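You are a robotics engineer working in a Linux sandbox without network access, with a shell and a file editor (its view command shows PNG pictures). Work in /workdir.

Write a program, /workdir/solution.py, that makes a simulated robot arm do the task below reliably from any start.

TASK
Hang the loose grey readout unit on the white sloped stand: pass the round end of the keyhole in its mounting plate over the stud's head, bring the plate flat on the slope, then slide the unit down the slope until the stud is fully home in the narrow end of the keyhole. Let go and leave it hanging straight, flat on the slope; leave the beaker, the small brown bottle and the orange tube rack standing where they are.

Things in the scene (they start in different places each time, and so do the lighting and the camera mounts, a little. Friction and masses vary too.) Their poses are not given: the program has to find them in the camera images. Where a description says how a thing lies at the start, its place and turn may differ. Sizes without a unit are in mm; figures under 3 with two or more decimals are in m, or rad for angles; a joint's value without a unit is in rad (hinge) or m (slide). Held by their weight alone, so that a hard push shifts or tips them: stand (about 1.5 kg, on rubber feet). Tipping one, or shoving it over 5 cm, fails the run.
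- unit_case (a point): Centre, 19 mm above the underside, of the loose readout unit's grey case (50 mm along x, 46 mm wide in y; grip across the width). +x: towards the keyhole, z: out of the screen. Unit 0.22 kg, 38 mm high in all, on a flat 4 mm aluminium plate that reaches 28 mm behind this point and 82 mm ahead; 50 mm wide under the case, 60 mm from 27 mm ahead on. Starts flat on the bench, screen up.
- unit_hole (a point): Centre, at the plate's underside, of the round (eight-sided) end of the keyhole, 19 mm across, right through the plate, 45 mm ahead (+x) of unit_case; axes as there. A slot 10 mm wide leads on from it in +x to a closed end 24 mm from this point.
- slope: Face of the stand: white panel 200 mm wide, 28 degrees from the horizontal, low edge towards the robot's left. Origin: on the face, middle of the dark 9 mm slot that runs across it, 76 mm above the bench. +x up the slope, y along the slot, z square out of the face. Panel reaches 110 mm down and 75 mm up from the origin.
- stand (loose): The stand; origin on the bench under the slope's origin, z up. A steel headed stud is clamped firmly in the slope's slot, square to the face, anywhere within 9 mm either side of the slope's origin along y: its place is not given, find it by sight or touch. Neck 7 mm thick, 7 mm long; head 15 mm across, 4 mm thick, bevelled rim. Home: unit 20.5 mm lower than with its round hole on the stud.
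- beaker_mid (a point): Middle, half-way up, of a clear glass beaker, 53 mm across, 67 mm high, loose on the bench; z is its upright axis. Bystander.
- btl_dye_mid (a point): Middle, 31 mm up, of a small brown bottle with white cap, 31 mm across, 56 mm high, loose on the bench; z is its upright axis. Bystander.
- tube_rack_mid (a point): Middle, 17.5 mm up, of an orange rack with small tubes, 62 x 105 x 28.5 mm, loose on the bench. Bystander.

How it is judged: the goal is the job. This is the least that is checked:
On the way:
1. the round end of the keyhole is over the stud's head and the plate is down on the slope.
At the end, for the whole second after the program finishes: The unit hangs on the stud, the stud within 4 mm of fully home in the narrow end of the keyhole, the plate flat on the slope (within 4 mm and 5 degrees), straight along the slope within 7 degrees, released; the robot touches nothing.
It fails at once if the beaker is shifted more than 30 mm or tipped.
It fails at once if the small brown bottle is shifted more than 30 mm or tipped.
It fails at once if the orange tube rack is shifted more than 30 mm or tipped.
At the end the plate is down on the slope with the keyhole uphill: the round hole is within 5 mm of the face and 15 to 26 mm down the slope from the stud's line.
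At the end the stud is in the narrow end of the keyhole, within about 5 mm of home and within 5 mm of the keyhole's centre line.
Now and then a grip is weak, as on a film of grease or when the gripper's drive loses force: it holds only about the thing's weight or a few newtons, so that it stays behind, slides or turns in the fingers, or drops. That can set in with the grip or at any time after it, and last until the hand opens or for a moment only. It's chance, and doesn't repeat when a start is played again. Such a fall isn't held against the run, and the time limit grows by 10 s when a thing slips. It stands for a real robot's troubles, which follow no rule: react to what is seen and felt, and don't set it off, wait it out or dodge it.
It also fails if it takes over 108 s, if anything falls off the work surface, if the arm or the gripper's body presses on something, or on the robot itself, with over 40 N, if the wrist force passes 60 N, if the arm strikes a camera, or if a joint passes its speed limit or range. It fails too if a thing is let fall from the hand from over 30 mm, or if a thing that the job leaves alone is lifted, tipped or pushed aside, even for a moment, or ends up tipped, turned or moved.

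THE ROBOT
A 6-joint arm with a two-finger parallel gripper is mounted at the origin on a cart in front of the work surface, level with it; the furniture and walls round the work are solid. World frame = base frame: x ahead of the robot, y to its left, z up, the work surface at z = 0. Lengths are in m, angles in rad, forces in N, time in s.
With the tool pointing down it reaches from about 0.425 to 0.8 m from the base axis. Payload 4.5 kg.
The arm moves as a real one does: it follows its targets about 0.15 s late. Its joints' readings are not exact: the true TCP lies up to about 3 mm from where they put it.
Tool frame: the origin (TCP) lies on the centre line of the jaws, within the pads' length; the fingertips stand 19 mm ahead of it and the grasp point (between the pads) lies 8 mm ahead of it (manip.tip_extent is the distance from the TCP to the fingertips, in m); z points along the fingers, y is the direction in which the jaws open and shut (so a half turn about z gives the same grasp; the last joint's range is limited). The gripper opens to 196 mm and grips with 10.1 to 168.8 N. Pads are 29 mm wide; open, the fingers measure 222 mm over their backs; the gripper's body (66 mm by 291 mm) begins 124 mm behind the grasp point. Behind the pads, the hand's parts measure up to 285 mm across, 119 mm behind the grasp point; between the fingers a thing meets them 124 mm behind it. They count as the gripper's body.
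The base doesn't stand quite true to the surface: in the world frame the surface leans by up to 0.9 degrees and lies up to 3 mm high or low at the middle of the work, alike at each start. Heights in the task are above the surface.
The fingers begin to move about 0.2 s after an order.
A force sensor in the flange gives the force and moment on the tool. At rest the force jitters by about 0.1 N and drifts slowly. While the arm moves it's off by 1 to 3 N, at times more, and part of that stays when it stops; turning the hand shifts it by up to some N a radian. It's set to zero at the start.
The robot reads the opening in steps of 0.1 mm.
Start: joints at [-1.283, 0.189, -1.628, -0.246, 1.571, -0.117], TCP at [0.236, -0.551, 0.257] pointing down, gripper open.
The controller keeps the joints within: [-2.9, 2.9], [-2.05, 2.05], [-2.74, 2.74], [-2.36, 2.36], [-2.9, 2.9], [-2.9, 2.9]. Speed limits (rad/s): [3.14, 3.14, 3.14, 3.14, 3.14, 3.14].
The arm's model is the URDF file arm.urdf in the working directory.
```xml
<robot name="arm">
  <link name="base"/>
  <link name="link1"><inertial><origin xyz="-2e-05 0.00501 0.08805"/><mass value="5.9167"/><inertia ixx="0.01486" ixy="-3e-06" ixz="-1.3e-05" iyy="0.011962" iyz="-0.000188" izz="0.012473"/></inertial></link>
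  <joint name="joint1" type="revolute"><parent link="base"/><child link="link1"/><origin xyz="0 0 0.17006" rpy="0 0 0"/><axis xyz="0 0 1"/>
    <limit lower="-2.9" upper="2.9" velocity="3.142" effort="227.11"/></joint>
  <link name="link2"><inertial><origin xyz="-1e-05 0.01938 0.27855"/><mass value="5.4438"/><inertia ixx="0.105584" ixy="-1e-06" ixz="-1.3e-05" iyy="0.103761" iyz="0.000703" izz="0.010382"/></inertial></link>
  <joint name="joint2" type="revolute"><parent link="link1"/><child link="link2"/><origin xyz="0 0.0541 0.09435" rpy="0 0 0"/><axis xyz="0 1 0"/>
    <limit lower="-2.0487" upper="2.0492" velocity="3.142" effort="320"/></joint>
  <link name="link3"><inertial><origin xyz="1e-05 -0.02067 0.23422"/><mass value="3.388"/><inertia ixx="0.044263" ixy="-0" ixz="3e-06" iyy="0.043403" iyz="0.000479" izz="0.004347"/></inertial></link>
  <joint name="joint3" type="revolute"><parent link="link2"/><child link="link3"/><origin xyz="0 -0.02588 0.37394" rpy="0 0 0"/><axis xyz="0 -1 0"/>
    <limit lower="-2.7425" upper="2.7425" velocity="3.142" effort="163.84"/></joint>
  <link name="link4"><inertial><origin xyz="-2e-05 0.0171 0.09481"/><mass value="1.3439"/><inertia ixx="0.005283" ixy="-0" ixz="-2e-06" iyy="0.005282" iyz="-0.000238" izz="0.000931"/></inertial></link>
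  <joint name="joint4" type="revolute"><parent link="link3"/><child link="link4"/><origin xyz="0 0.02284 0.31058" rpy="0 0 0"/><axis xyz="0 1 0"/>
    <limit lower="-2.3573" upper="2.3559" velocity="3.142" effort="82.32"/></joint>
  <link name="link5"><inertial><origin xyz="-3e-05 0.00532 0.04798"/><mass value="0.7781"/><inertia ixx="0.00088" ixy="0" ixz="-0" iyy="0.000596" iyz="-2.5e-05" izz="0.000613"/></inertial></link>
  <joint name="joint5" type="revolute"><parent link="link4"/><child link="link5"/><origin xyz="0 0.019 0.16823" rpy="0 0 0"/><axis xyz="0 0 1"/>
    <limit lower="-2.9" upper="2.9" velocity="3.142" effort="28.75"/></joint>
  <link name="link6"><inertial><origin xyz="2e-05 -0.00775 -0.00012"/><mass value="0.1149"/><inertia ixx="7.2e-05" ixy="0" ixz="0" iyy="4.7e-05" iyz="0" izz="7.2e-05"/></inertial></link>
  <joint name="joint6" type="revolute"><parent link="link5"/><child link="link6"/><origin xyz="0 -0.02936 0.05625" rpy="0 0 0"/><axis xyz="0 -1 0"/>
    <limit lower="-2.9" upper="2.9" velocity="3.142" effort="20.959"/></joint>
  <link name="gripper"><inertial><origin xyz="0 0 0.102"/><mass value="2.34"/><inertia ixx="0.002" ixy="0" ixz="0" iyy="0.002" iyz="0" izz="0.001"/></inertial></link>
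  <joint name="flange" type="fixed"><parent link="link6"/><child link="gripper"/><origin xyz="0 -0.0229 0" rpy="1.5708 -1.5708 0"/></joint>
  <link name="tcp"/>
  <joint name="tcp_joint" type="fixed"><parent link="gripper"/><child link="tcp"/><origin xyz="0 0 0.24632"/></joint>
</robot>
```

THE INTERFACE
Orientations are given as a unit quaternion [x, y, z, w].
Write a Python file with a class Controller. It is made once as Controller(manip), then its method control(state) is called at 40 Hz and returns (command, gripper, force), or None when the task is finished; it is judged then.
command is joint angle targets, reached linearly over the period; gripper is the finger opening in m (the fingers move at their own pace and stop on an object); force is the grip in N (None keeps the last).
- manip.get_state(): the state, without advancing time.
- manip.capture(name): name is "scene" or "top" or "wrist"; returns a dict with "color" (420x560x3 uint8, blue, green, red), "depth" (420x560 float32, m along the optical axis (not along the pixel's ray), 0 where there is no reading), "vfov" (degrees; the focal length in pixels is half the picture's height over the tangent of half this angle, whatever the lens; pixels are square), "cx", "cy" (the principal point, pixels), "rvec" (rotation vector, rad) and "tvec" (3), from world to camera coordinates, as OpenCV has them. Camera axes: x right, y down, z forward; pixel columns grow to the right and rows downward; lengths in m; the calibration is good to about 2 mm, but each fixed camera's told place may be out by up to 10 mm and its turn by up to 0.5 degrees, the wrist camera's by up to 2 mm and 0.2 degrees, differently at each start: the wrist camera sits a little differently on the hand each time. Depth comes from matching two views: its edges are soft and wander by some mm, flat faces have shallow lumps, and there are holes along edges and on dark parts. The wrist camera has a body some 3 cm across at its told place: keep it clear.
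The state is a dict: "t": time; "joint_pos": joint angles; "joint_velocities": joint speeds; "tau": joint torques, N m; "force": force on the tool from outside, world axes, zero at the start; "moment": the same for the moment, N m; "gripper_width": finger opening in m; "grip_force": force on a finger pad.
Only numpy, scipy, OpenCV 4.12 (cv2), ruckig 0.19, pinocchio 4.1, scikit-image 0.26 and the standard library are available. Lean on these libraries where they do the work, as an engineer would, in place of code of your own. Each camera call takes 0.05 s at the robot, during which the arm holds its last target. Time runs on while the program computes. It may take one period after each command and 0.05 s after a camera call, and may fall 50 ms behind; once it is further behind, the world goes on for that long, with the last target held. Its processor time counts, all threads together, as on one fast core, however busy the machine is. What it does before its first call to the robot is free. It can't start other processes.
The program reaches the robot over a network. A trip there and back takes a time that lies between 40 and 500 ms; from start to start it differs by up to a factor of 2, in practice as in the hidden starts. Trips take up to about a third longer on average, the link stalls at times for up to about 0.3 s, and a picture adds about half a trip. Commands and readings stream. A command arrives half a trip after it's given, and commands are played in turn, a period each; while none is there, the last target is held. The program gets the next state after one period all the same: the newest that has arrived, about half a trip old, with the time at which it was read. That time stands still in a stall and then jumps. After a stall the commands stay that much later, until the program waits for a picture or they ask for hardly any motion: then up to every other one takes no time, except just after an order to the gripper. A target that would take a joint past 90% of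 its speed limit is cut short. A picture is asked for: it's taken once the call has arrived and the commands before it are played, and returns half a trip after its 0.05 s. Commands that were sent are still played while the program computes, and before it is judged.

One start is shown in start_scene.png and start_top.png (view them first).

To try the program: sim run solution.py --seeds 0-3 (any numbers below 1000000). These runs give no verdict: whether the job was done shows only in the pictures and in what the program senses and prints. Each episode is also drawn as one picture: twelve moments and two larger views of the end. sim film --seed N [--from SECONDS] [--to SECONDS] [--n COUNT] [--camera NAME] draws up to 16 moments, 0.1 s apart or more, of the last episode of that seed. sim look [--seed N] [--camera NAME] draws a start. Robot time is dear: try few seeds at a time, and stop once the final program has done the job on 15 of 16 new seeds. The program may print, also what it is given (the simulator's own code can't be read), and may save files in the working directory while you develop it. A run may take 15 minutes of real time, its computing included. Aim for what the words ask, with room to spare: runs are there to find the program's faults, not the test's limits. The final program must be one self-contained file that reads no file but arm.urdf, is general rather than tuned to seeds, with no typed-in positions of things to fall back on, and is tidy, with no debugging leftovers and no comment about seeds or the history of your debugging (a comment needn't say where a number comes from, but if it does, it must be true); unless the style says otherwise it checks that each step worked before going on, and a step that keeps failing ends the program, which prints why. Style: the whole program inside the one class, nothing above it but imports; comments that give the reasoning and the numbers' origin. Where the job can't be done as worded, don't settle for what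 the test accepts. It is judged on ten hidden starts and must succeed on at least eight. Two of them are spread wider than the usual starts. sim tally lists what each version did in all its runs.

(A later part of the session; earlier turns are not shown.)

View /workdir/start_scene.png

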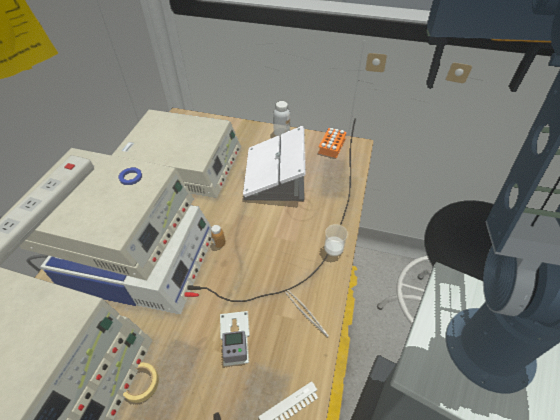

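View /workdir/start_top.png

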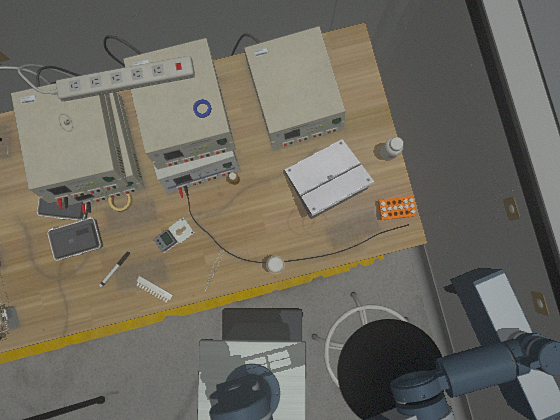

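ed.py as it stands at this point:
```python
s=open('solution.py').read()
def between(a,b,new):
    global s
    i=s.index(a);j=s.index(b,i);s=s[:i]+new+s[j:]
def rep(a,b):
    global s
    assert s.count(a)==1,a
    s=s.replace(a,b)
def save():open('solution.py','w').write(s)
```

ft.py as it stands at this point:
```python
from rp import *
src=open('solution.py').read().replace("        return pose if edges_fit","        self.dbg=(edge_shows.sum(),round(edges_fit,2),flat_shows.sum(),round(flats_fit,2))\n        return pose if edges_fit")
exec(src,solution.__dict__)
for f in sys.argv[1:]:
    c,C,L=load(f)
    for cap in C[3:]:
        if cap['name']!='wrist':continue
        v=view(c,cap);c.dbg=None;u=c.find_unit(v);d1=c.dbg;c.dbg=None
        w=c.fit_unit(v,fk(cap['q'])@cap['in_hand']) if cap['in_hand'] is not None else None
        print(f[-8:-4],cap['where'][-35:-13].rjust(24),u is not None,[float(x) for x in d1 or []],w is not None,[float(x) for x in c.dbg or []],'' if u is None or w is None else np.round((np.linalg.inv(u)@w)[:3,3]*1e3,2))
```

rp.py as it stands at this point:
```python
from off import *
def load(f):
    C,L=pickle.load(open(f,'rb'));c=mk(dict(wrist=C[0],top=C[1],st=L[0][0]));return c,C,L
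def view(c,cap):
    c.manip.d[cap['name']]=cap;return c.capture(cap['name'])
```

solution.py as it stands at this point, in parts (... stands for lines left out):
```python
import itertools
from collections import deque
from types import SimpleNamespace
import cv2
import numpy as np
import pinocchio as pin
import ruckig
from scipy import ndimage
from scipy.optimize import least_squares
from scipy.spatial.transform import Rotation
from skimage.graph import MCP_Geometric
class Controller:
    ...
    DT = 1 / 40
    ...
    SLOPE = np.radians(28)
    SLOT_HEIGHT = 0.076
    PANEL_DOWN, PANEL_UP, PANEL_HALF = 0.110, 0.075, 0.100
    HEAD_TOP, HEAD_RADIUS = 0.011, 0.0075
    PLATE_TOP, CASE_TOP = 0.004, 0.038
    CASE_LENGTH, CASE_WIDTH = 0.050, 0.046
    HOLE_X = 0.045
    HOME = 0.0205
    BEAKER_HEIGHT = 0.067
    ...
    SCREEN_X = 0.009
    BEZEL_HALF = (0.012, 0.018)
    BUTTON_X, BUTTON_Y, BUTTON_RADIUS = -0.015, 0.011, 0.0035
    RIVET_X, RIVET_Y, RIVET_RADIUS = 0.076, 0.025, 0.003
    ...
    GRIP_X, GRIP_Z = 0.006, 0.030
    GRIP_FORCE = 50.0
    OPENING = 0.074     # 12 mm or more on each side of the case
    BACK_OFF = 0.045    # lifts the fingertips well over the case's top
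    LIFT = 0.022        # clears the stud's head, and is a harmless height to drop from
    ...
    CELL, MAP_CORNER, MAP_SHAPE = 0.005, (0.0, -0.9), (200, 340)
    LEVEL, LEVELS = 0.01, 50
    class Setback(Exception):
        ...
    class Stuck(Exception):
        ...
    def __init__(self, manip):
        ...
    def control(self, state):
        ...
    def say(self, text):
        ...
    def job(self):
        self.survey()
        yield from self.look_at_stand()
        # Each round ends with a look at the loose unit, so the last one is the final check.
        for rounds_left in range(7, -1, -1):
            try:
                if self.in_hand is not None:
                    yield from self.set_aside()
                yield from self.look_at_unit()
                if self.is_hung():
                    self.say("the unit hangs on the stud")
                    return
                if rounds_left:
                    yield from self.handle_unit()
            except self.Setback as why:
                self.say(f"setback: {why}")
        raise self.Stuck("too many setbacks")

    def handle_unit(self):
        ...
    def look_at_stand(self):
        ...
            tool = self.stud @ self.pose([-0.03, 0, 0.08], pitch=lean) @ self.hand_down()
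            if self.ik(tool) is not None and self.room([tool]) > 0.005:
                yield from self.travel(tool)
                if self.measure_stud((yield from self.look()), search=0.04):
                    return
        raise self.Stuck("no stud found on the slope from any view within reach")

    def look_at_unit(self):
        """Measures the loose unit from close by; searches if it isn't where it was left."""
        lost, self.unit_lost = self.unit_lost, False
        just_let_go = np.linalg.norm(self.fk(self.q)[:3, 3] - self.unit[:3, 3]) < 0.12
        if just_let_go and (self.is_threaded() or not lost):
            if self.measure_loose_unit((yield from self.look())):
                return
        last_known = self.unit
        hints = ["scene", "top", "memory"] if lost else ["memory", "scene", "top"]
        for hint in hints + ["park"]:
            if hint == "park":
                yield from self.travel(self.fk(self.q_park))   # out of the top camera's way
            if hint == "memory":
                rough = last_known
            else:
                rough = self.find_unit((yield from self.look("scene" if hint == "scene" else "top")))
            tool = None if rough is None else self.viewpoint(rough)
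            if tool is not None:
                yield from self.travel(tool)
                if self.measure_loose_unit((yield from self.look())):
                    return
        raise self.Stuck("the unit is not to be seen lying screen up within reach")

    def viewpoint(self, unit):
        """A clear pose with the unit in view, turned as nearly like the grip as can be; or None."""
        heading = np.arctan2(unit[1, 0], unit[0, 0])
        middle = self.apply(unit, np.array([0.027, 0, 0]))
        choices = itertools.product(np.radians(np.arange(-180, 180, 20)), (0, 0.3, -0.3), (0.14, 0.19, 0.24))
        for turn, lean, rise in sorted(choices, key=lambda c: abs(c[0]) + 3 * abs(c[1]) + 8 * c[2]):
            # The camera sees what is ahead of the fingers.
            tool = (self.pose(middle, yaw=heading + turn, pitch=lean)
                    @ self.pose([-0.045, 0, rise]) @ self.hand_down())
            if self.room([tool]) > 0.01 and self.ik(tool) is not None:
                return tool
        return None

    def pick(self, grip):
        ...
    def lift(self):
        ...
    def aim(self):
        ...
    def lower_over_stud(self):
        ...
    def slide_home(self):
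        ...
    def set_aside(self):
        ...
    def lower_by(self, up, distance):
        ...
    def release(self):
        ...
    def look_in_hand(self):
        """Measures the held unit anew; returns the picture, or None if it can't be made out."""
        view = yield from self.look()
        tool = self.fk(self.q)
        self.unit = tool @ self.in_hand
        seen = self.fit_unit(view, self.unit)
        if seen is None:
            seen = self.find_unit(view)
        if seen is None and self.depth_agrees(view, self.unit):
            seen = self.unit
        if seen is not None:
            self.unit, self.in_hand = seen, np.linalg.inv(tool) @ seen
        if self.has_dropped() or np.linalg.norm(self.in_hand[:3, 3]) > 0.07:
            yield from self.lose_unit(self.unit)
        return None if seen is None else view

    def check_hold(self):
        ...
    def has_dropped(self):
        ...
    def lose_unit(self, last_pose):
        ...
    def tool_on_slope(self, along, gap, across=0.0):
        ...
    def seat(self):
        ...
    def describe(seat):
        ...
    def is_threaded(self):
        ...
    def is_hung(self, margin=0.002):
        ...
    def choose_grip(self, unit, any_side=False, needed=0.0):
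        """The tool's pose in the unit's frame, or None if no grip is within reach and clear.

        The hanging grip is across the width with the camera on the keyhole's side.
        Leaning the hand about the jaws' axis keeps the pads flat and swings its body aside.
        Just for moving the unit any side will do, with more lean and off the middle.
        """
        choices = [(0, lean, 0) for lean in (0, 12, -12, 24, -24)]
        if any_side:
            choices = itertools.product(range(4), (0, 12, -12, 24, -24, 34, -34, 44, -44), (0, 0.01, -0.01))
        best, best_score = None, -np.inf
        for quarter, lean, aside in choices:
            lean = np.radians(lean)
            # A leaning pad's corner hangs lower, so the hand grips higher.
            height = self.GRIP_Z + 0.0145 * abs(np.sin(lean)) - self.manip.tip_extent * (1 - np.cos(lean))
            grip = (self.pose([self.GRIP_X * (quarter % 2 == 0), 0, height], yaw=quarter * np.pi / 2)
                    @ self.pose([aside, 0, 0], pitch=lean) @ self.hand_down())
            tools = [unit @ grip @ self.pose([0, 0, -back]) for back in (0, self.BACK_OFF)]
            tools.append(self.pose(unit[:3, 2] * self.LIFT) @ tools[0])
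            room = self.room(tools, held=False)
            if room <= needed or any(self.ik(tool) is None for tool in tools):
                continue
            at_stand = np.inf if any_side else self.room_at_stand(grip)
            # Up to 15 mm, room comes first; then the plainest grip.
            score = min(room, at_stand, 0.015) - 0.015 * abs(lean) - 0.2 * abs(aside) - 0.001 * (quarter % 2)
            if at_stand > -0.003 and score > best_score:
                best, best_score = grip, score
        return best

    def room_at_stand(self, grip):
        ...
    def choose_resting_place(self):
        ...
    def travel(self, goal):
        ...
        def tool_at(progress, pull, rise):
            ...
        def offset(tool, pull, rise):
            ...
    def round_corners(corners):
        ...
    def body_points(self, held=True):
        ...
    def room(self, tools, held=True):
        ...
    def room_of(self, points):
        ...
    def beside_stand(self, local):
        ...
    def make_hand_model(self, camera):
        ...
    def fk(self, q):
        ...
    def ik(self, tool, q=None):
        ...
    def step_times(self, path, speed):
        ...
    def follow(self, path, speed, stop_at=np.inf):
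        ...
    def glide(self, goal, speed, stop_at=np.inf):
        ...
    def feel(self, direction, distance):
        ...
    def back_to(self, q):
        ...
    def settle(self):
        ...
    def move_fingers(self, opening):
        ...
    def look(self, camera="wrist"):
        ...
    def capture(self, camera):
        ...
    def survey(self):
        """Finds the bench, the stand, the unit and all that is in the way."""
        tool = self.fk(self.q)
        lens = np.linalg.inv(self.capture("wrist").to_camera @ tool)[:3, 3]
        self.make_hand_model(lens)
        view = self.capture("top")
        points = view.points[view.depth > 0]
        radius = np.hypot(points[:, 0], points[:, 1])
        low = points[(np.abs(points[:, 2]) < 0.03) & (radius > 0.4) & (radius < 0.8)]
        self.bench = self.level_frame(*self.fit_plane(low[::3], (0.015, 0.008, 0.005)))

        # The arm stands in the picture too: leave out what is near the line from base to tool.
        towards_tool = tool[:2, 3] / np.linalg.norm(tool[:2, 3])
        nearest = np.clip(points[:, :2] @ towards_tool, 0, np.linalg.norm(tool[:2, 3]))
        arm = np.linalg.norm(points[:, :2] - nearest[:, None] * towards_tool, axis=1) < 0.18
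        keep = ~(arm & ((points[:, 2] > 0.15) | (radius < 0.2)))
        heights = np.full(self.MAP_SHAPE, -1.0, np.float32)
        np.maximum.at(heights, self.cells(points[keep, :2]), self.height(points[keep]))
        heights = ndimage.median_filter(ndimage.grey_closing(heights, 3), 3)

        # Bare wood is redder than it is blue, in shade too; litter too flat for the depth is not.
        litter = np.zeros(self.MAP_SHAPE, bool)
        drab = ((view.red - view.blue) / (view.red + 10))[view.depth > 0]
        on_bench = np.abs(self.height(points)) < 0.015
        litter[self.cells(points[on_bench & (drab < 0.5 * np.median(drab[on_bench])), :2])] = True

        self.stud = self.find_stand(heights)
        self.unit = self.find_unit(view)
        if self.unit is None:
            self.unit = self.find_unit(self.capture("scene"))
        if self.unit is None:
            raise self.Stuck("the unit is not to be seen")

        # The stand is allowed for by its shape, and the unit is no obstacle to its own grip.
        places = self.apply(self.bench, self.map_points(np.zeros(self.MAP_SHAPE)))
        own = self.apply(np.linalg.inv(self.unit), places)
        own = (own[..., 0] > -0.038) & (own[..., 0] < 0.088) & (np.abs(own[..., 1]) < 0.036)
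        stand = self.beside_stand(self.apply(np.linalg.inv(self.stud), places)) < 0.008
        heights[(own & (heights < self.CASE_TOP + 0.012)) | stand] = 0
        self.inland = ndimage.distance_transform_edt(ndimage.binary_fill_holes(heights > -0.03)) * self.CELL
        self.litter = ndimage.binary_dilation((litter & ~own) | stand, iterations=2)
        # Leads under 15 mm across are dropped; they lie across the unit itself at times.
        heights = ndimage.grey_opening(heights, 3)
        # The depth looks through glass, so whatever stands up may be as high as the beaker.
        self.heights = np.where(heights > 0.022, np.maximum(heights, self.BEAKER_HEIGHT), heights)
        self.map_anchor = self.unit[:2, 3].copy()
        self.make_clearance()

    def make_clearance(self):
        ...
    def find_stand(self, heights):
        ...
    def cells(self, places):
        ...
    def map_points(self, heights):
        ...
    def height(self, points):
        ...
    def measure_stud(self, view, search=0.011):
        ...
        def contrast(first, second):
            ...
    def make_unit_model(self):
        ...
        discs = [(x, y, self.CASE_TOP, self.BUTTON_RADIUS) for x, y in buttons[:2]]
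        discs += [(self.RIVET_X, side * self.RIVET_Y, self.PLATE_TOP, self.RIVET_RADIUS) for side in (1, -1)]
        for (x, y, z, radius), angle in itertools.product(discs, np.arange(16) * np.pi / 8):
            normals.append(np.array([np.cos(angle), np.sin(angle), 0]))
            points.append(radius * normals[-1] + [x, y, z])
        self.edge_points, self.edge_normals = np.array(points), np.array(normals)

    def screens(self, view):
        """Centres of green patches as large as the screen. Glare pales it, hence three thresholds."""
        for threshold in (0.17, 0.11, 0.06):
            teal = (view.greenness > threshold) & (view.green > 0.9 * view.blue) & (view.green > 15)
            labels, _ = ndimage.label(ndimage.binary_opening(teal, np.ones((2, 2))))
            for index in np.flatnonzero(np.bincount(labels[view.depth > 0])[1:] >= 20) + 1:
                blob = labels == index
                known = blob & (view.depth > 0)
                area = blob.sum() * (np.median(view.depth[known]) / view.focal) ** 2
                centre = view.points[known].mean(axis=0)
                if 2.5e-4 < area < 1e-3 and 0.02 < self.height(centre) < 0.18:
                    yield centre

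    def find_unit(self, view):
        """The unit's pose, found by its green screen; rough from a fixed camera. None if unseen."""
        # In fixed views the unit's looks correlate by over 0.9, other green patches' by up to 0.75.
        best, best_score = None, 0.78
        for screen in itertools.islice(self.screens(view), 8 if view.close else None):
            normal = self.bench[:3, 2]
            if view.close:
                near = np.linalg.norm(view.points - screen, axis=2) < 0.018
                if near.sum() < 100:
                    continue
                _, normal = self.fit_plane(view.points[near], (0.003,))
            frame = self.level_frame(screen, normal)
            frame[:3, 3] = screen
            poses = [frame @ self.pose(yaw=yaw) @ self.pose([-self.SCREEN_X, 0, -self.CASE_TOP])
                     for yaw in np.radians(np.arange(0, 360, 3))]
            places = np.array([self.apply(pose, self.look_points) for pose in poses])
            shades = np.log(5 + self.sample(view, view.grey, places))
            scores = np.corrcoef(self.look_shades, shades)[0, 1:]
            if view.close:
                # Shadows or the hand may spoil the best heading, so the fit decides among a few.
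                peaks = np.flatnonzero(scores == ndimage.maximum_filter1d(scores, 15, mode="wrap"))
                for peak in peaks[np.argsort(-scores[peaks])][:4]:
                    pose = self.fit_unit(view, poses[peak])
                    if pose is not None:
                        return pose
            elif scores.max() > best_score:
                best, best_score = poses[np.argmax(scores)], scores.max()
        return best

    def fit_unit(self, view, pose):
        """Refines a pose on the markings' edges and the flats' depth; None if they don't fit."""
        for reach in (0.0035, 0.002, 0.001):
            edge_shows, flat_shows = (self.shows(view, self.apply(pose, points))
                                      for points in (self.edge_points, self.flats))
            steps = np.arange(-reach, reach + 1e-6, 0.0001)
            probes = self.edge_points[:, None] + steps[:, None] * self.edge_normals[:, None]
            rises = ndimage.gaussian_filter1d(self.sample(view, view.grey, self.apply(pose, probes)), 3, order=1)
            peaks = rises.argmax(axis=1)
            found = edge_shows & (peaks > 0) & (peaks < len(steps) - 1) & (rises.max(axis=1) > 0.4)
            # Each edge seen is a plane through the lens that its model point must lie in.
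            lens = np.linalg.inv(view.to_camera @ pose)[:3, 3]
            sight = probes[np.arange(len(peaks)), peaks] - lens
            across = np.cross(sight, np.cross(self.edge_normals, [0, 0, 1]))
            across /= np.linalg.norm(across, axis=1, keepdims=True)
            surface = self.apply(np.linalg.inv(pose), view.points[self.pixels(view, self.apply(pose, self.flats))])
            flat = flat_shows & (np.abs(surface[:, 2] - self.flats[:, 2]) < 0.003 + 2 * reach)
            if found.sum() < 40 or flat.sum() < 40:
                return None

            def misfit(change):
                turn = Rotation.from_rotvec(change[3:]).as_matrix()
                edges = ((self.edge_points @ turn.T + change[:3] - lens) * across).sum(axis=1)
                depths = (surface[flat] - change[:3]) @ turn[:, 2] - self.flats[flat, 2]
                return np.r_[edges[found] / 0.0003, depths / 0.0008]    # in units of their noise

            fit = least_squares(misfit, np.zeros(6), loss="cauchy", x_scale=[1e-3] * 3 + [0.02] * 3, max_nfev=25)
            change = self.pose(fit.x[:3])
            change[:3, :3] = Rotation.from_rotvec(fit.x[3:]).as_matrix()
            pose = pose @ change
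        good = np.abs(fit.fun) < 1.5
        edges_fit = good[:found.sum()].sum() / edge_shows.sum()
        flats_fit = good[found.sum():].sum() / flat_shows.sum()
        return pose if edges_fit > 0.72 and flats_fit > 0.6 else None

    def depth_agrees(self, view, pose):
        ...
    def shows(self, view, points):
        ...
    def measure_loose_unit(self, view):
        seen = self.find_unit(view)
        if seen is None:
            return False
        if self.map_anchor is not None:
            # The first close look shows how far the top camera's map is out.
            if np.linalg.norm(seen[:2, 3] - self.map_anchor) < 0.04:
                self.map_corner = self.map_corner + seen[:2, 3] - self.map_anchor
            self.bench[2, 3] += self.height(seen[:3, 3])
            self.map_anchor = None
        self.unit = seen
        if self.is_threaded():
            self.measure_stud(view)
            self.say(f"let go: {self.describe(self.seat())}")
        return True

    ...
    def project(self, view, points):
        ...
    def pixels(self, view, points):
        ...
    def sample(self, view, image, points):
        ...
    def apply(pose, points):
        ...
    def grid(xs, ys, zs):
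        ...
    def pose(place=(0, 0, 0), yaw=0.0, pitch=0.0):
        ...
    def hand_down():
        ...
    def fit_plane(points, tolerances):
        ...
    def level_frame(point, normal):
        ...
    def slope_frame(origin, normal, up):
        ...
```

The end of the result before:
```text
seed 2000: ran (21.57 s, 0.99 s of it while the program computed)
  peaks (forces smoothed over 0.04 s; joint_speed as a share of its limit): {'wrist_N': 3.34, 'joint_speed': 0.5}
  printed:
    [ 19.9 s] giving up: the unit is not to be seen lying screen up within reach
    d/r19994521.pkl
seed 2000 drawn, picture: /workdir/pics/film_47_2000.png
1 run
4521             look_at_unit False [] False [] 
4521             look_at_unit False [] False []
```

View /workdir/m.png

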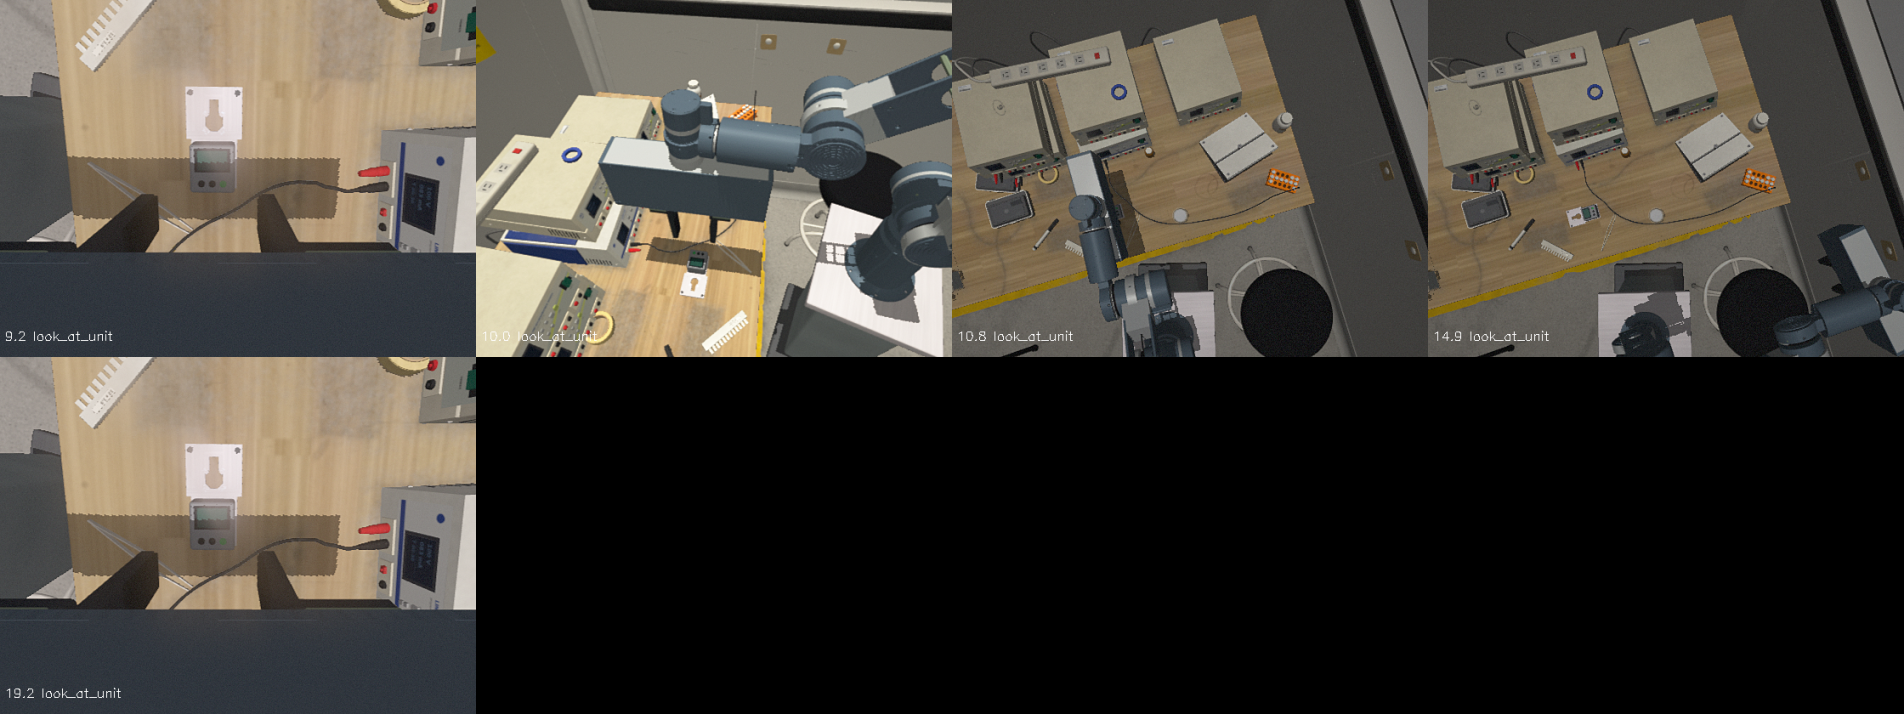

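```bash
cd /workdir; python3 - <<'E'
from ed import *
between("    def screens(self","            normal = self.bench[:3, 2]",'''    def unit_cues(self, view):
        """Spots that may be on the unit's top, each with how far ahead of the case's centre it is."""
        def patches(mask, grain, smallest, largest):
            labels, _ = ndimage.label(cv2.morphologyEx(mask.astype(np.uint8), cv2.MORPH_OPEN, np.ones((grain,) * 2)))
            for index in np.flatnonzero(np.bincount(labels[view.depth > 0])[1:] >= 20) + 1:
                blob = labels == index
                known = blob & (view.depth > 0)
                if smallest < blob.sum() * (np.median(view.depth[known]) / view.focal) ** 2 < largest:
                    yield view.points[known]

        # The case's top (23 cm2), if it lies on the bench. The opening cuts off leads.
        heights = cv2.medianBlur(np.nan_to_num(self.height(view.points)).astype(np.float32), 5)
        for points in patches((heights > 0.022) & (heights < 0.056), 13 if view.close else 5, 1.3e-3, 3.5e-3):
            rise = self.height(points)
            yield points[rise > np.median(rise) - 0.004].mean(axis=0), 0.0

        # The green screen (6 cm2), wherever it is. Glare pales it, hence three thresholds.
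        for threshold in (0.17, 0.11, 0.06):
            teal = (view.greenness > threshold) & (view.green > 0.9 * view.blue) & (view.green > 15)
            for points in patches(teal, 2, 2.5e-4, 1e-3):
                if 0.02 < self.height(points.mean(axis=0)) < 0.18:
                    yield points.mean(axis=0), self.SCREEN_X

    def find_unit(self, view):
        """The unit's pose, only rough from a fixed camera; None if it isn't seen."""
        # In fixed views the unit's looks correlate by about 0.9, other things' by up to 0.75.
        best, best_score = None, 0.78
        for spot, ahead in itertools.islice(self.unit_cues(view), 10 if view.close else None):
''')
rep("np.linalg.norm(view.points - screen, axis=2) < 0.018","np.linalg.norm(view.points - spot, axis=2) < 0.018")
rep("self.level_frame(screen, normal)","self.level_frame(spot, normal)")
rep("frame[:3, 3] = screen","frame[:3, 3] = spot")
rep("self.pose([-self.SCREEN_X, 0, -self.CASE_TOP])","self.pose([-ahead, 0, -self.CASE_TOP])")
rep('''        seen = self.find_unit(view)
        if seen is None:
            return False
''','''        seen = self.find_unit(view)
        if seen is None:
            seen = self.fit_unit(view, self.unit)
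        if seen is None:
            return False
''')
rep("        last_known = self.unit\n","        last_known, swing = self.unit, 0.0\n")
rep("self.viewpoint(rough)\n","self.viewpoint(rough, swing)\n")
rep('''                    return
        raise self.Stuck("the unit is not''','''                    return
                swing += 1.2    # glare and shadows change with the side that is looked from
        raise self.Stuck("the unit is not''')
rep('''    def viewpoint(self, unit):
        """A clear pose with the unit in view, turned as nearly like the grip as can be; or None."""
        heading = np.arctan2(unit[1, 0], unit[0, 0])
''','''    def viewpoint(self, unit, swing):
        """A clear pose with the unit in view, turned as nearly as can be `swing` from the grip; or None."""
        heading = np.arctan2(unit[1, 0], unit[0, 0]) + swing
''')
save()
E
f=$(grep -o 'd/r.*pkl' o.txt); python3 ft.py $f
python3 - <<'E'
from rp import *
src=open('solution.py').read().replace("            if view.close:\n                # Shadows","            self.sc.append((round(scores.max(),2),spot,ahead))\n            if view.close:\n                # Shadows").replace("        return pose if edges_fit","        self.dbg=(edges_fit,flats_fit)\n        return pose if edges_fit")
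exec(src,solution.__dict__);solution.Controller.sc=[]
for f in sorted(glob.glob('d/r*')):
    c,C,L=load(f);o=[];E=[]
    for i,cap in enumerate(C[1:],1):
        if i==2:continue
        v=view(c,cap);t=time.time();c.sc=[];u=c.find_unit(v);t=time.time()-t
        if cap['name']!='wrist':
            o.append('%s[%s %s|%s]%.2f'%(cap['name'][0],*[max([s for s,p,a in c.sc if a==A and u is not None and np.linalg.norm(p-u[:3,3])<.06]+[0]) for A in (0,.009)],max([s for s,p,a in c.sc if u is None or np.linalg.norm(p-u[:3,3])>.06]+[0]),t))
        else:
            o.append('0' if u is None else 'd' if c.sc[-1][2]==0 else 'g')
            if u is not None:
                E.append(c.dbg)
                if i+1<len(C) and i>2 and 'look_at_unit' in cap['where'] and 'lift' in C[i+1]['where']:o[-1]+='(%.1f)'%(np.linalg.norm((u-C[i+1]['unit'])[:3,3])*1e3)
    print(f[-8:-4],' '.join(o),np.min(E,0).round(2))
E
```

```text
4521             look_at_unit True [112.0, 0.96, 208.0, 0.81] False [] 
4521             look_at_unit True [112.0, 0.96, 208.0, 0.9] False [] 
2030 t[0.75 0.83|0.71]0.24 d(0.0) g [0.94 0.86]
2476 t[0.84 0.88|0.69]0.30 d(0.0) g g g g g g [0.99 0.82]
2585 t[0.9 0.88|0.73]0.25 d(0.0) g g g g g g [0.99 0.82]
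0955 t[0.94 0.83|0.7]0.32 d(0.0) d d(0.0) g g g g g g g [0.96 0.8 ]
3698 t[0.86 0.81|0.67]0.21 d(0.0) g d(0.0) g d [0.97 0.83]
6667 t[0.89 0.86|0.53]0.28 d(0.0) g g g g g g [1.   0.79]
1774 t[0.85 0.84|0.68]0.26 d(0.1) g g d(0.0) g g g g g g [0.97 0.83]
4163 t[0.85 0.84|0.71]0.33 d(0.0) d d(0.0) d d(0.0) g g g g g g [0.94 0.81]
2931 t[0.84 0.79|0.67]0.25 d(0.0) g g g g g g [1.   0.86]
7534 t[0.89 0.82|0.7]0.24 d(0.0) g g d(0.1) g g g g g g [0.99 0.84]
8382 t[0.92 0.78|0.66]0.35 d(0.0) d d d(0.1) g g g g g g [1.   0.81]
5785 t[0.94 0.83|0.7]0.25 d(0.0) g 0 0 0 s[0 0|0.72]0.13 t[0 0|0.77]0.20 [0.97 0.86]
6082 t[0.96 0.87|0.68]0.32 d(0.0) g 0 d(0.0) g g g g g g [0.95 0.8 ]
4713 t[0.86 0.9|0.75]0.43 d(0.0) g 0 0 0 s[0.87 0.82|0.66]0.29 d t[0.88 0.81|0.68]0.42 d(0.1) g g g g g g [0.98 0.86]
2408 t[0.91 0.85|0.72]0.34 d(0.0) g 0 0 0 s[0.7 0.81|0.74]0.32 d(0.0) g 0 g g g(0.0) g g g g g g [1.   0.82]
0121 t[0.89 0.85|0.81]0.29 d(0.0) g g g g g [0.93 0.74]
1203 t[0.91 0.84|0.71]0.24 d(0.0) g g g g g [0.99 0.86]
7786 t[0.9 0.85|0.82]0.16 d(0.1) g d(0.1) g g g g g [0.95 0.86]
5543 t[0.89 0.81|0.75]0.33 d(0.1) g g d(0.1) g g g g g [0.96 0.82]
8038 t[0.92 0.85|0.7]0.48 d(0.0) g g g g g [0.99 0.88]
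2992 t[0.96 0.82|0.74]0.39 d(0.0) d d(0.0) g g g g g [0.98 0.83]
5994 t[0.85 0.88|0.68]0.44 d(0.1) g 0 s[0 0.82|0.71]0.38 d(0.1) g g d(0.1) g g g g g [0.99 0.85]
3245 t[0.93 0.85|0.68]0.20 d(0.0) d d(0.1) g s[0.76 0.83|0.71]0.21 d(0.1) d d(0.1) g g g g g [0.98 0.83]
2664 t[0.93 0.87|0.72]0.30 d(0.0) d d(0.0) g g g g g [0.97 0.82]
4100 t[0.85 0.87|0.69]0.32 d(0.1) g g g g g [0.98 0.85]
9002 t[0.94 0.83|0.67]0.36 d(0.0) g g g g g [0.84 0.82]
3318 t[0.95 0.87|0.72]0.36 d(0.0) g g g g d(0.1) g g g g g [1.   0.86]
4521 t[0.83 0.85|0.67]0.29 d s[0 0|0.73]0.27 t[0 0|0.67]0.27 t[0.94 0.86|0.68]0.36 d [0.96 0.81]
```

```bash
cd /workdir; python3 - <<'E'
from ed import *
rep("cv2.morphologyEx(mask.astype(np.uint8), cv2.MORPH_OPEN, np.ones((grain,) * 2))","ndimage.grey_opening(mask.astype(np.uint8), grain)")
between("            places = np.array([self.apply(pose, self.look_points)","        return best\n\n    def fit_unit",'''            scores = self.likeness(view, poses)
            if view.close:
                # Shadows or the hand may spoil the best heading, so the fit decides among a few.
                peaks = np.flatnonzero(scores == ndimage.maximum_filter1d(scores, 15, mode="wrap"))
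                for peak in peaks[np.argsort(-scores[peaks])][:4]:
                    pose = self.fit_unit(view, poses[peak])
                    if pose is not None:
                        return pose
            else:
                # From afar the spot may be out by a pixel or two, of 3 mm each.
                nudges = np.linspace(-0.0045, 0.0045, 7)
                poses = [poses[np.argmax(scores)] @ self.pose(nudge) for nudge in self.grid(nudges, nudges, [0])]
                scores = self.likeness(view, poses)
                if scores.max() > best_score:
                    best, best_score = poses[np.argmax(scores)], scores.max()
''')
rep("    def fit_unit(self",'''    def likeness(self, view, poses):
        """For each pose, the correlation of the picture with the unit's rough looks."""
        places = np.array([self.apply(pose, self.look_points) for pose in poses])
        shades = np.log(5 + self.sample(view, view.grey, places))
        return np.nan_to_num(np.corrcoef(self.look_shades, shades)[0, 1:])

    def fit_unit(self''')
save()
E
python3 - <<'E'
from rp import *
src=open('solution.py').read().replace("                if scores.max() > best_score:","                self.sc.append((round(scores.max(),2),spot,ahead))\n                if scores.max() > best_score:")
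exec(src,solution.__dict__);solution.Controller.sc=[]
for f in sorted(glob.glob('d/r*')):
    c,C,L=load(f);o=[]
    for i,cap in enumerate(C[1:],1):
        if i==2:continue
        v=view(c,cap);t=time.time();c.sc=[];u=c.find_unit(v);t=time.time()-t
        if cap['name']!='wrist':
            o.append('%s[%s %s|%s]%.2f'%(cap['name'][0],*[max([s for s,p,a in c.sc if a==A and u is not None and np.linalg.norm(p-u[:3,3])<.06]+[0]) for A in (0,.009)],max([s for s,p,a in c.sc if u is None or np.linalg.norm(p-u[:3,3])>.06]+[0]),t))
        else:o.append('0' if u is None else '1')
    print(f[-8:-4],' '.join(o))
E
```

```text
2030 t[0.95 0.96|0.76]0.47 1 1
2476 t[0.95 0.96|0.73]0.49 1 1 1 1 1 1 1
2585 t[0.95 0.95|0.75]0.41 1 1 1 1 1 1 1
0955 t[0.94 0.94|0.76]0.47 1 1 1 1 1 1 1 1 1 1
3698 t[0.95 0.96|0.71]0.41 1 1 1 1 1
6667 t[0.96 0.96|0.58]0.46 1 1 1 1 1 1 1
1774 t[0.95 0.96|0.74]0.62 1 1 1 1 1 1 1 1 1 1
4163 t[0.96 0.96|0.75]0.55 1 1 1 1 1 1 1 1 1 1 1
2931 t[0.94 0.95|0.73]0.53 1 1 1 1 1 1 1
7534 t[0.96 0.97|0.72]0.57 1 1 1 1 1 1 1 1 1 1
8382 t[0.95 0.95|0.7]0.64 1 1 1 1 1 1 1 1 1 1
5785 t[0.97 0.97|0.78]0.50 1 1 0 0 0 s[0.79 0|0.72]0.21 t[0.86 0.92|0.7]0.33
6082 t[0.96 0.96|0.72]0.53 1 1 0 1 1 1 1 1 1 1
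4713 t[0.95 0.95|0.76]0.63 1 1 0 0 0 s[0.92 0.93|0.69]0.54 1 t[0.95 0.96|0.73]0.60 1 1 1 1 1 1 1
2408 t[0.95 0.96|0.77]0.38 1 1 0 0 0 s[0.83 0.91|0.74]0.41 1 1 1 1 1 1 1 1 1 1 1 1
0121 t[0.94 0.94|0.81]0.45 1 1 1 1 1 1
1203 t[0.95 0.95|0.72]0.49 1 1 1 1 1 1
7786 t[0.95 0.96|0.83]0.41 1 1 1 1 1 1 1 1
5543 t[0.95 0.96|0.75]0.47 1 1 1 1 1 1 1 1 1
8038 t[0.95 0.95|0.74]0.60 1 1 1 1 1 1
2992 t[0.96 0.96|0.78]0.56 1 1 1 1 1 1 1 1
5994 t[0.95 0.96|0.73]0.54 1 1 0 s[0 0.86|0.73]0.52 1 1 1 1 1 1 1 1 1
3245 t[0.95 0.96|0.72]0.50 1 1 1 1 s[0.82 0.88|0.72]0.41 1 1 1 1 1 1 1 1
2664 t[0.95 0.95|0.75]0.51 1 1 1 1 1 1 1 1
4100 t[0.95 0.96|0.73]0.67 1 1 1 1 1 1
9002 t[0.94 0.94|0.71]0.40 1 1 1 1 1 1
3318 t[0.95 0.96|0.75]0.57 1 1 1 1 1 1 1 1 1 1 1
4521 t[0.95 0.95|0.73]0.51 1 s[0.83 0.83|0.73]0.46 t[0 0|0.73]0.43 t[0.95 0.95|0.73]0.48 1
```

```bash
cd /workdir; python3 - <<'E'
from ed import *
between("        # In fixed views the unit's looks","        for spot, ahead",'''        # From the top the unit correlates by about 0.95 and other things seldom by over 0.8;
        # a close look has the last word.
        best, best_score = None, 0.8
''')
save()
E
md5sum solution.py; sim run solution.py --seeds 2000,3000-3007 | grep -v -e drawn -e printed -e lowered -e slid:
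```

```text
d84a38e08f8c7760bf325b53113fe30b  solution.py
seed 2000: ran (39.08 s, 1.06 s of it while the program computed)
  peaks (forces smoothed over 0.04 s; joint_speed as a share of its limit): {'wrist_N': 6.27, 'joint_speed': 0.5}
    [ 37.3 s] let go: hole -20.7 mm along, -0.3 across, 0.3 up; tilt 0.4, skew 0.0 degrees
    [ 37.3 s] the unit hangs on the stud
seed 3000: ran (34.07 s, 0.8 s of it while the program computed)
  peaks (forces smoothed over 0.04 s; joint_speed as a share of its limit): {'wrist_N': 6.25, 'joint_speed': 0.5}
    [ 32.4 s] let go: hole -21.1 mm along, 0.3 across, 0.1 up; tilt 0.4, skew 0.1 degrees
    [ 32.4 s] the unit hangs on the stud
seed 3001: ran (38.58 s, 0.87 s of it while the program computed)
  peaks (forces smoothed over 0.04 s; joint_speed as a share of its limit): {'wrist_N': 6.77, 'joint_speed': 0.5}
    [ 36.8 s] let go: hole -20.8 mm along, 0.0 across, 0.0 up; tilt 0.4, skew 0.0 degrees
    [ 36.8 s] the unit hangs on the stud
seed 3002: ran (36.08 s, 0.93 s of it while the program computed)
  peaks (forces smoothed over 0.04 s; joint_speed as a share of its limit): {'wrist_N': 5.77, 'joint_speed': 0.5}
    [ 34.4 s] let go: hole -20.9 mm along, -0.3 across, 0.1 up; tilt 0.3, skew -0.0 degrees
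    [ 34.4 s] the unit hangs on the stud
seed 3003: ran (49.56 s, 1.01 s of it while the program computed)
  peaks (forces smoothed over 0.04 s; joint_speed as a share of its limit): {'wrist_N': 6.6, 'joint_speed': 0.5}
    [  8.0 s] no room for the hanging grip: moving the unit first
    [ 47.9 s] let go: hole -20.6 mm along, -0.3 across, 0.0 up; tilt 0.4, skew 0.1 degrees
    [ 47.9 s] the unit hangs on the stud
seed 3004: ran (36.72 s, 0.85 s of it while the program computed)
  peaks (forces smoothed over 0.04 s; joint_speed as a share of its limit): {'wrist_N': 8.22, 'joint_speed': 0.49}
    [ 35.0 s] let go: hole -20.5 mm along, -0.2 across, -0.0 up; tilt 0.2, skew 0.3 degrees
    [ 35.0 s] the unit hangs on the stud
seed 3005: ran (59.08 s, 1.29 s of it while the program computed)
  peaks (forces smoothed over 0.04 s; joint_speed as a share of its limit): {'wrist_N': 7.02, 'joint_speed': 0.5}
    [ 10.4 s] no room for the hanging grip: moving the unit first
    [ 57.4 s] let go: hole -20.4 mm along, -0.2 across, -0.1 up; tilt 0.5, skew 0.1 degrees
    [ 57.4 s] the unit hangs on the stud
seed 3006: ran (61.77 s, 1.29 s of it while the program computed)
  peaks (forces smoothed over 0.04 s; joint_speed as a share of its limit): {'wrist_N': 8.6, 'joint_speed': 0.5}
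    [ 10.7 s] no room for the hanging grip: moving the unit first
    [ 60.0 s] let go: hole -20.6 mm along, -0.2 across, 0.0 up; tilt 0.1, skew 0.1 degrees
    [ 60.0 s] the unit hangs on the stud
seed 3007: ran (33.25 s, 0.97 s of it while the program computed)
  peaks (forces smoothed over 0.04 s; joint_speed as a share of its limit): {'wrist_N': 6.95, 'joint_speed': 0.5}
    [ 31.6 s] let go: hole -20.9 mm along, -0.2 across, 0.2 up; tilt 0.1, skew -0.0 degrees
    [ 31.6 s] the unit hangs on the stud
9 run
```

```bash
cd /workdir; sim run solution.py --seeds 3008-3015 | grep -v -e drawn -e printed -e lowered -e slid:
python3 - <<'E'
import cv2,glob,numpy as np
A=[];B=[]
for s in range(3000,3016):
    im=cv2.imread(glob.glob(f'pics/film_*_{s}.png')[0])
    w=cv2.resize(im[675:1000,100:500],(277,225),interpolation=cv2.INTER_AREA)
    t=np.hstack([im[:225,60:240],im[450:675,960:1140],w]);cv2.putText(t,str(s),(5,220),0,.6,(0,255,255),2);A.append(t)
A+=[A[0]*0]*2
cv2.imwrite('m.png',np.vstack([np.hstack(A[i:i+3]) for i in range(0,18,3)]))
E
```

View /workdir/m.png

```text
seed 3008: ran (47.74 s, 1.38 s of it while the program computed)
  peaks (forces smoothed over 0.04 s; joint_speed as a share of its limit): {'wrist_N': 5.79, 'joint_speed': 0.5}
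    [  7.8 s] no room for the hanging grip: moving the unit first
    [ 46.1 s] let go: hole -20.7 mm along, 0.1 across, 0.1 up; tilt 0.4, skew 0.1 degrees
    [ 46.1 s] the unit hangs on the stud
seed 3009: ran (46.28 s, 1.52 s of it while the program computed)
  peaks (forces smoothed over 0.04 s; joint_speed as a share of its limit): {'wrist_N': 5.77, 'joint_speed': 0.5}
    [ 18.2 s] setback: poor grip (17 N, slipped 22 mm and 0 degrees)
    [ 44.7 s] let go: hole -20.9 mm along, -0.3 across, -0.1 up; tilt 0.3, skew 0.1 degrees
    [ 44.7 s] the unit hangs on the stud
seed 3010: ran (37.0 s, 1.25 s of it while the program computed)
  peaks (forces smoothed over 0.04 s; joint_speed as a share of its limit): {'wrist_N': 6.76, 'joint_speed': 0.5}
    [ 35.3 s] let go: hole -20.8 mm along, -0.1 across, -0.0 up; tilt 0.2, skew -0.0 degrees
    [ 35.3 s] the unit hangs on the stud
seed 3011: ran (37.03 s, 1.43 s of it while the program computed)
  peaks (forces smoothed over 0.04 s; joint_speed as a share of its limit): {'wrist_N': 7.02, 'joint_speed': 0.5}
    [ 35.3 s] let go: hole -20.6 mm along, -0.0 across, 0.0 up; tilt 0.3, skew 0.2 degrees
    [ 35.3 s] the unit hangs on the stud
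seed 3012: ran (40.53 s, 0.85 s of it while the program computed)
  peaks (forces smoothed over 0.04 s; joint_speed as a share of its limit): {'wrist_N': 8.0, 'joint_speed': 0.5}
    [ 38.7 s] let go: hole -20.9 mm along, -0.1 across, 0.2 up; tilt 0.2, skew 0.1 degrees
    [ 38.7 s] the unit hangs on the stud
seed 3013: ran (34.34 s, 0.86 s of it while the program computed)
  peaks (forces smoothed over 0.04 s; joint_speed as a share of its limit): {'wrist_N': 7.31, 'joint_speed': 0.5}
    [ 32.6 s] let go: hole -21.1 mm along, 0.5 across, 0.3 up; tilt 0.3, skew -0.1 degrees
    [ 32.6 s] the unit hangs on the stud
seed 3014: ran (51.31 s, 1.19 s of it while the program computed)
  peaks (forces smoothed over 0.04 s; joint_speed as a share of its limit): {'wrist_N': 7.03, 'joint_speed': 0.5}
    [  9.3 s] no room for the hanging grip: moving the unit first
    [ 49.6 s] let go: hole -20.8 mm along, -0.0 across, 0.1 up; tilt 0.4, skew -0.0 degrees
    [ 49.6 s] the unit hangs on the stud
seed 3015: ran (60.91 s, 1.17 s of it while the program computed)
  peaks (forces smoothed over 0.04 s; joint_speed as a share of its limit): {'wrist_N': 8.07, 'joint_speed': 0.5}
    [ 11.3 s] no room for the hanging grip: moving the unit first
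    [ 59.1 s] let go: hole -20.8 mm along, 0.1 across, 0.1 up; tilt 0.2, skew -0.1 degrees
    [ 59.1 s] the unit hangs on the stud
8 run
```

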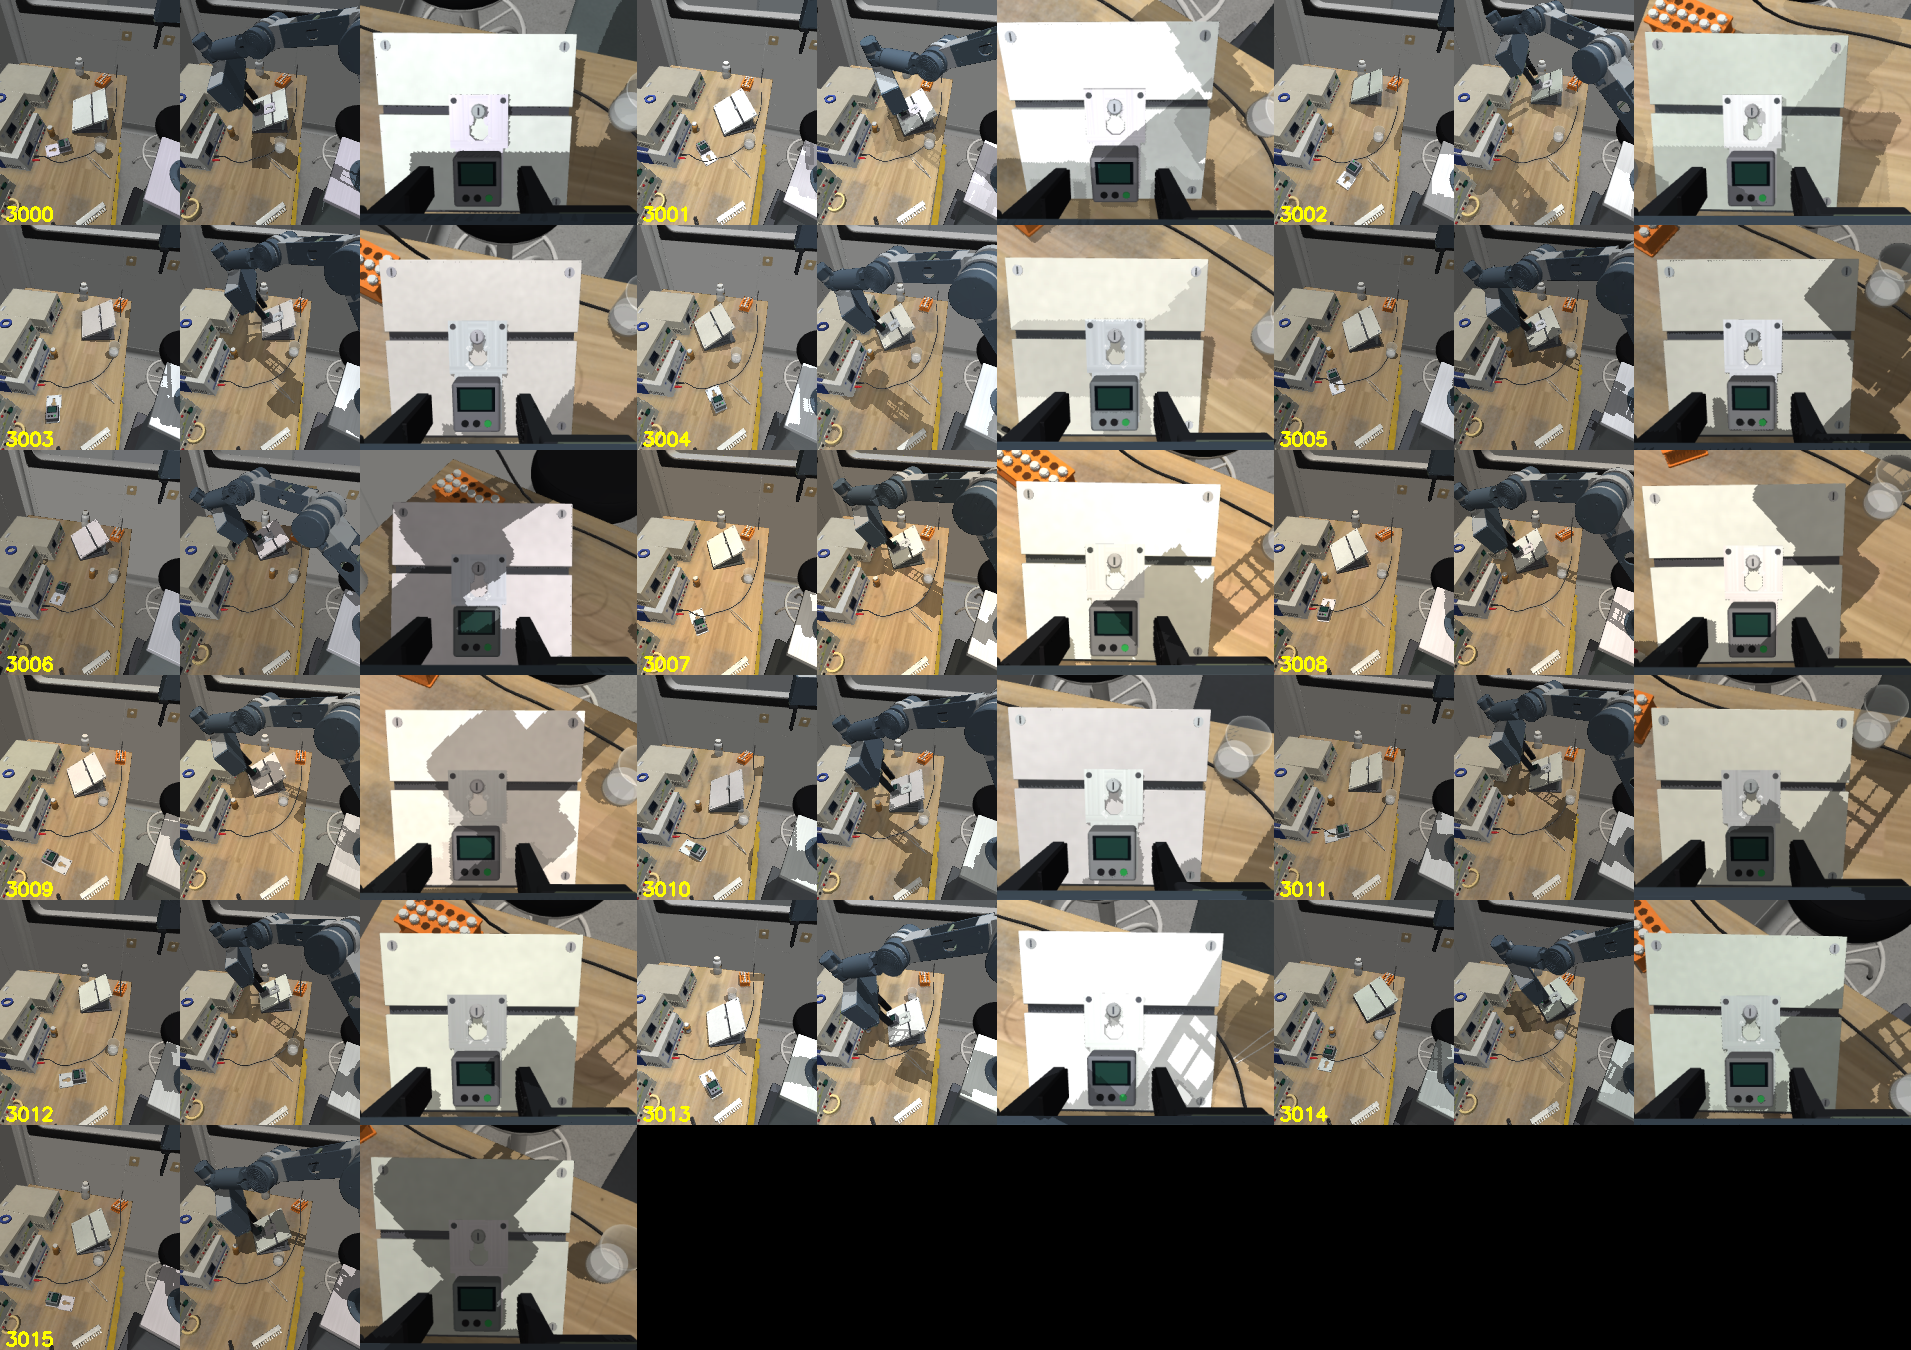

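```bash
cd /workdir; sim tally | tail -25; mkdir -p /tmp/scratch; for f in *.py; do [ $f = solution.py ] || mv $f /tmp/scratch; done; mv d m*.png o.txt /tmp/scratch; rm -rf __pycache__; md5sum solution.py; grep -n -i -E "seed|debug|pickle|open\(" solution.py; grep -n -E "^[a-zA-Z]" solution.py; ls
```

```text
version 1, cap.py: 8 runs, on seeds 0-7; peak wrist force 0 N, highest fall 0 mm, largest shift of a thing to be left alone 0 mm
version 2, ex.py: 2 runs, on seeds 0-1; peak wrist force 6 N, highest fall 0 mm, largest shift of a thing to be left alone 0 mm
version 3, dev.py: 19 runs, on seeds 0-4,20,27-28,32,100-105,2000; peak wrist force 10 N, highest fall 0 mm, largest shift of a thing to be left alone 0 mm
version 4, drop.py: 4 runs, on seeds 1,5,7,10; peak wrist force 7 N, highest fall 21 mm, largest shift of a thing to be left alone 0 mm
version 5, dA.py: 1 runs, on seeds 1; peak wrist force 7 N, highest fall 7 mm, largest shift of a thing to be left alone 0 mm
version 6, dB.py: 1 runs, on seeds 7; peak wrist force 6 N, highest fall 23 mm, largest shift of a thing to be left alone 0 mm
version 7, dC.py: 1 runs, on seeds 0; peak wrist force 9 N, highest fall 1 mm, largest shift of a thing to be left alone 0 mm
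version 8, tP.py: 1 runs, on seeds 1; peak wrist force 7 N, highest fall 0 mm, largest shift of a thing to be left alone 0 mm
version 9, tN.py: 1 runs, on seeds 3; peak wrist force 8 N, highest fall 0 mm, largest shift of a thing to be left alone 0 mm
version 10, tB.py: 1 runs, on seeds 5; peak wrist force 7 N, highest fall 0 mm, largest shift of a thing to be left alone 0 mm
version 11, solution.py: 8 runs, on seeds 2000-2007; peak wrist force 8 N, highest fall 0 mm, largest shift of a thing to be left alone 0 mm
version 12, solution.py as it stands: 17 runs, on seeds 2000,3000-3015; peak wrist force 9 N, highest fall 0 mm, largest shift of a thing to be left alone 0 mm
d84a38e08f8c7760bf325b53113fe30b  solution.py
1:import itertools
2:from collections import deque
3:from types import SimpleNamespace
5:import cv2
6:import numpy as np
7:import pinocchio as pin
8:import ruckig
9:from scipy import ndimage
10:from scipy.optimize import least_squares
11:from scipy.spatial.transform import Rotation
12:from skimage.graph import MCP_Geometric
15:class Controller:
arm.urdf
pics
solution.py
start_scene.png
start_top.png
```

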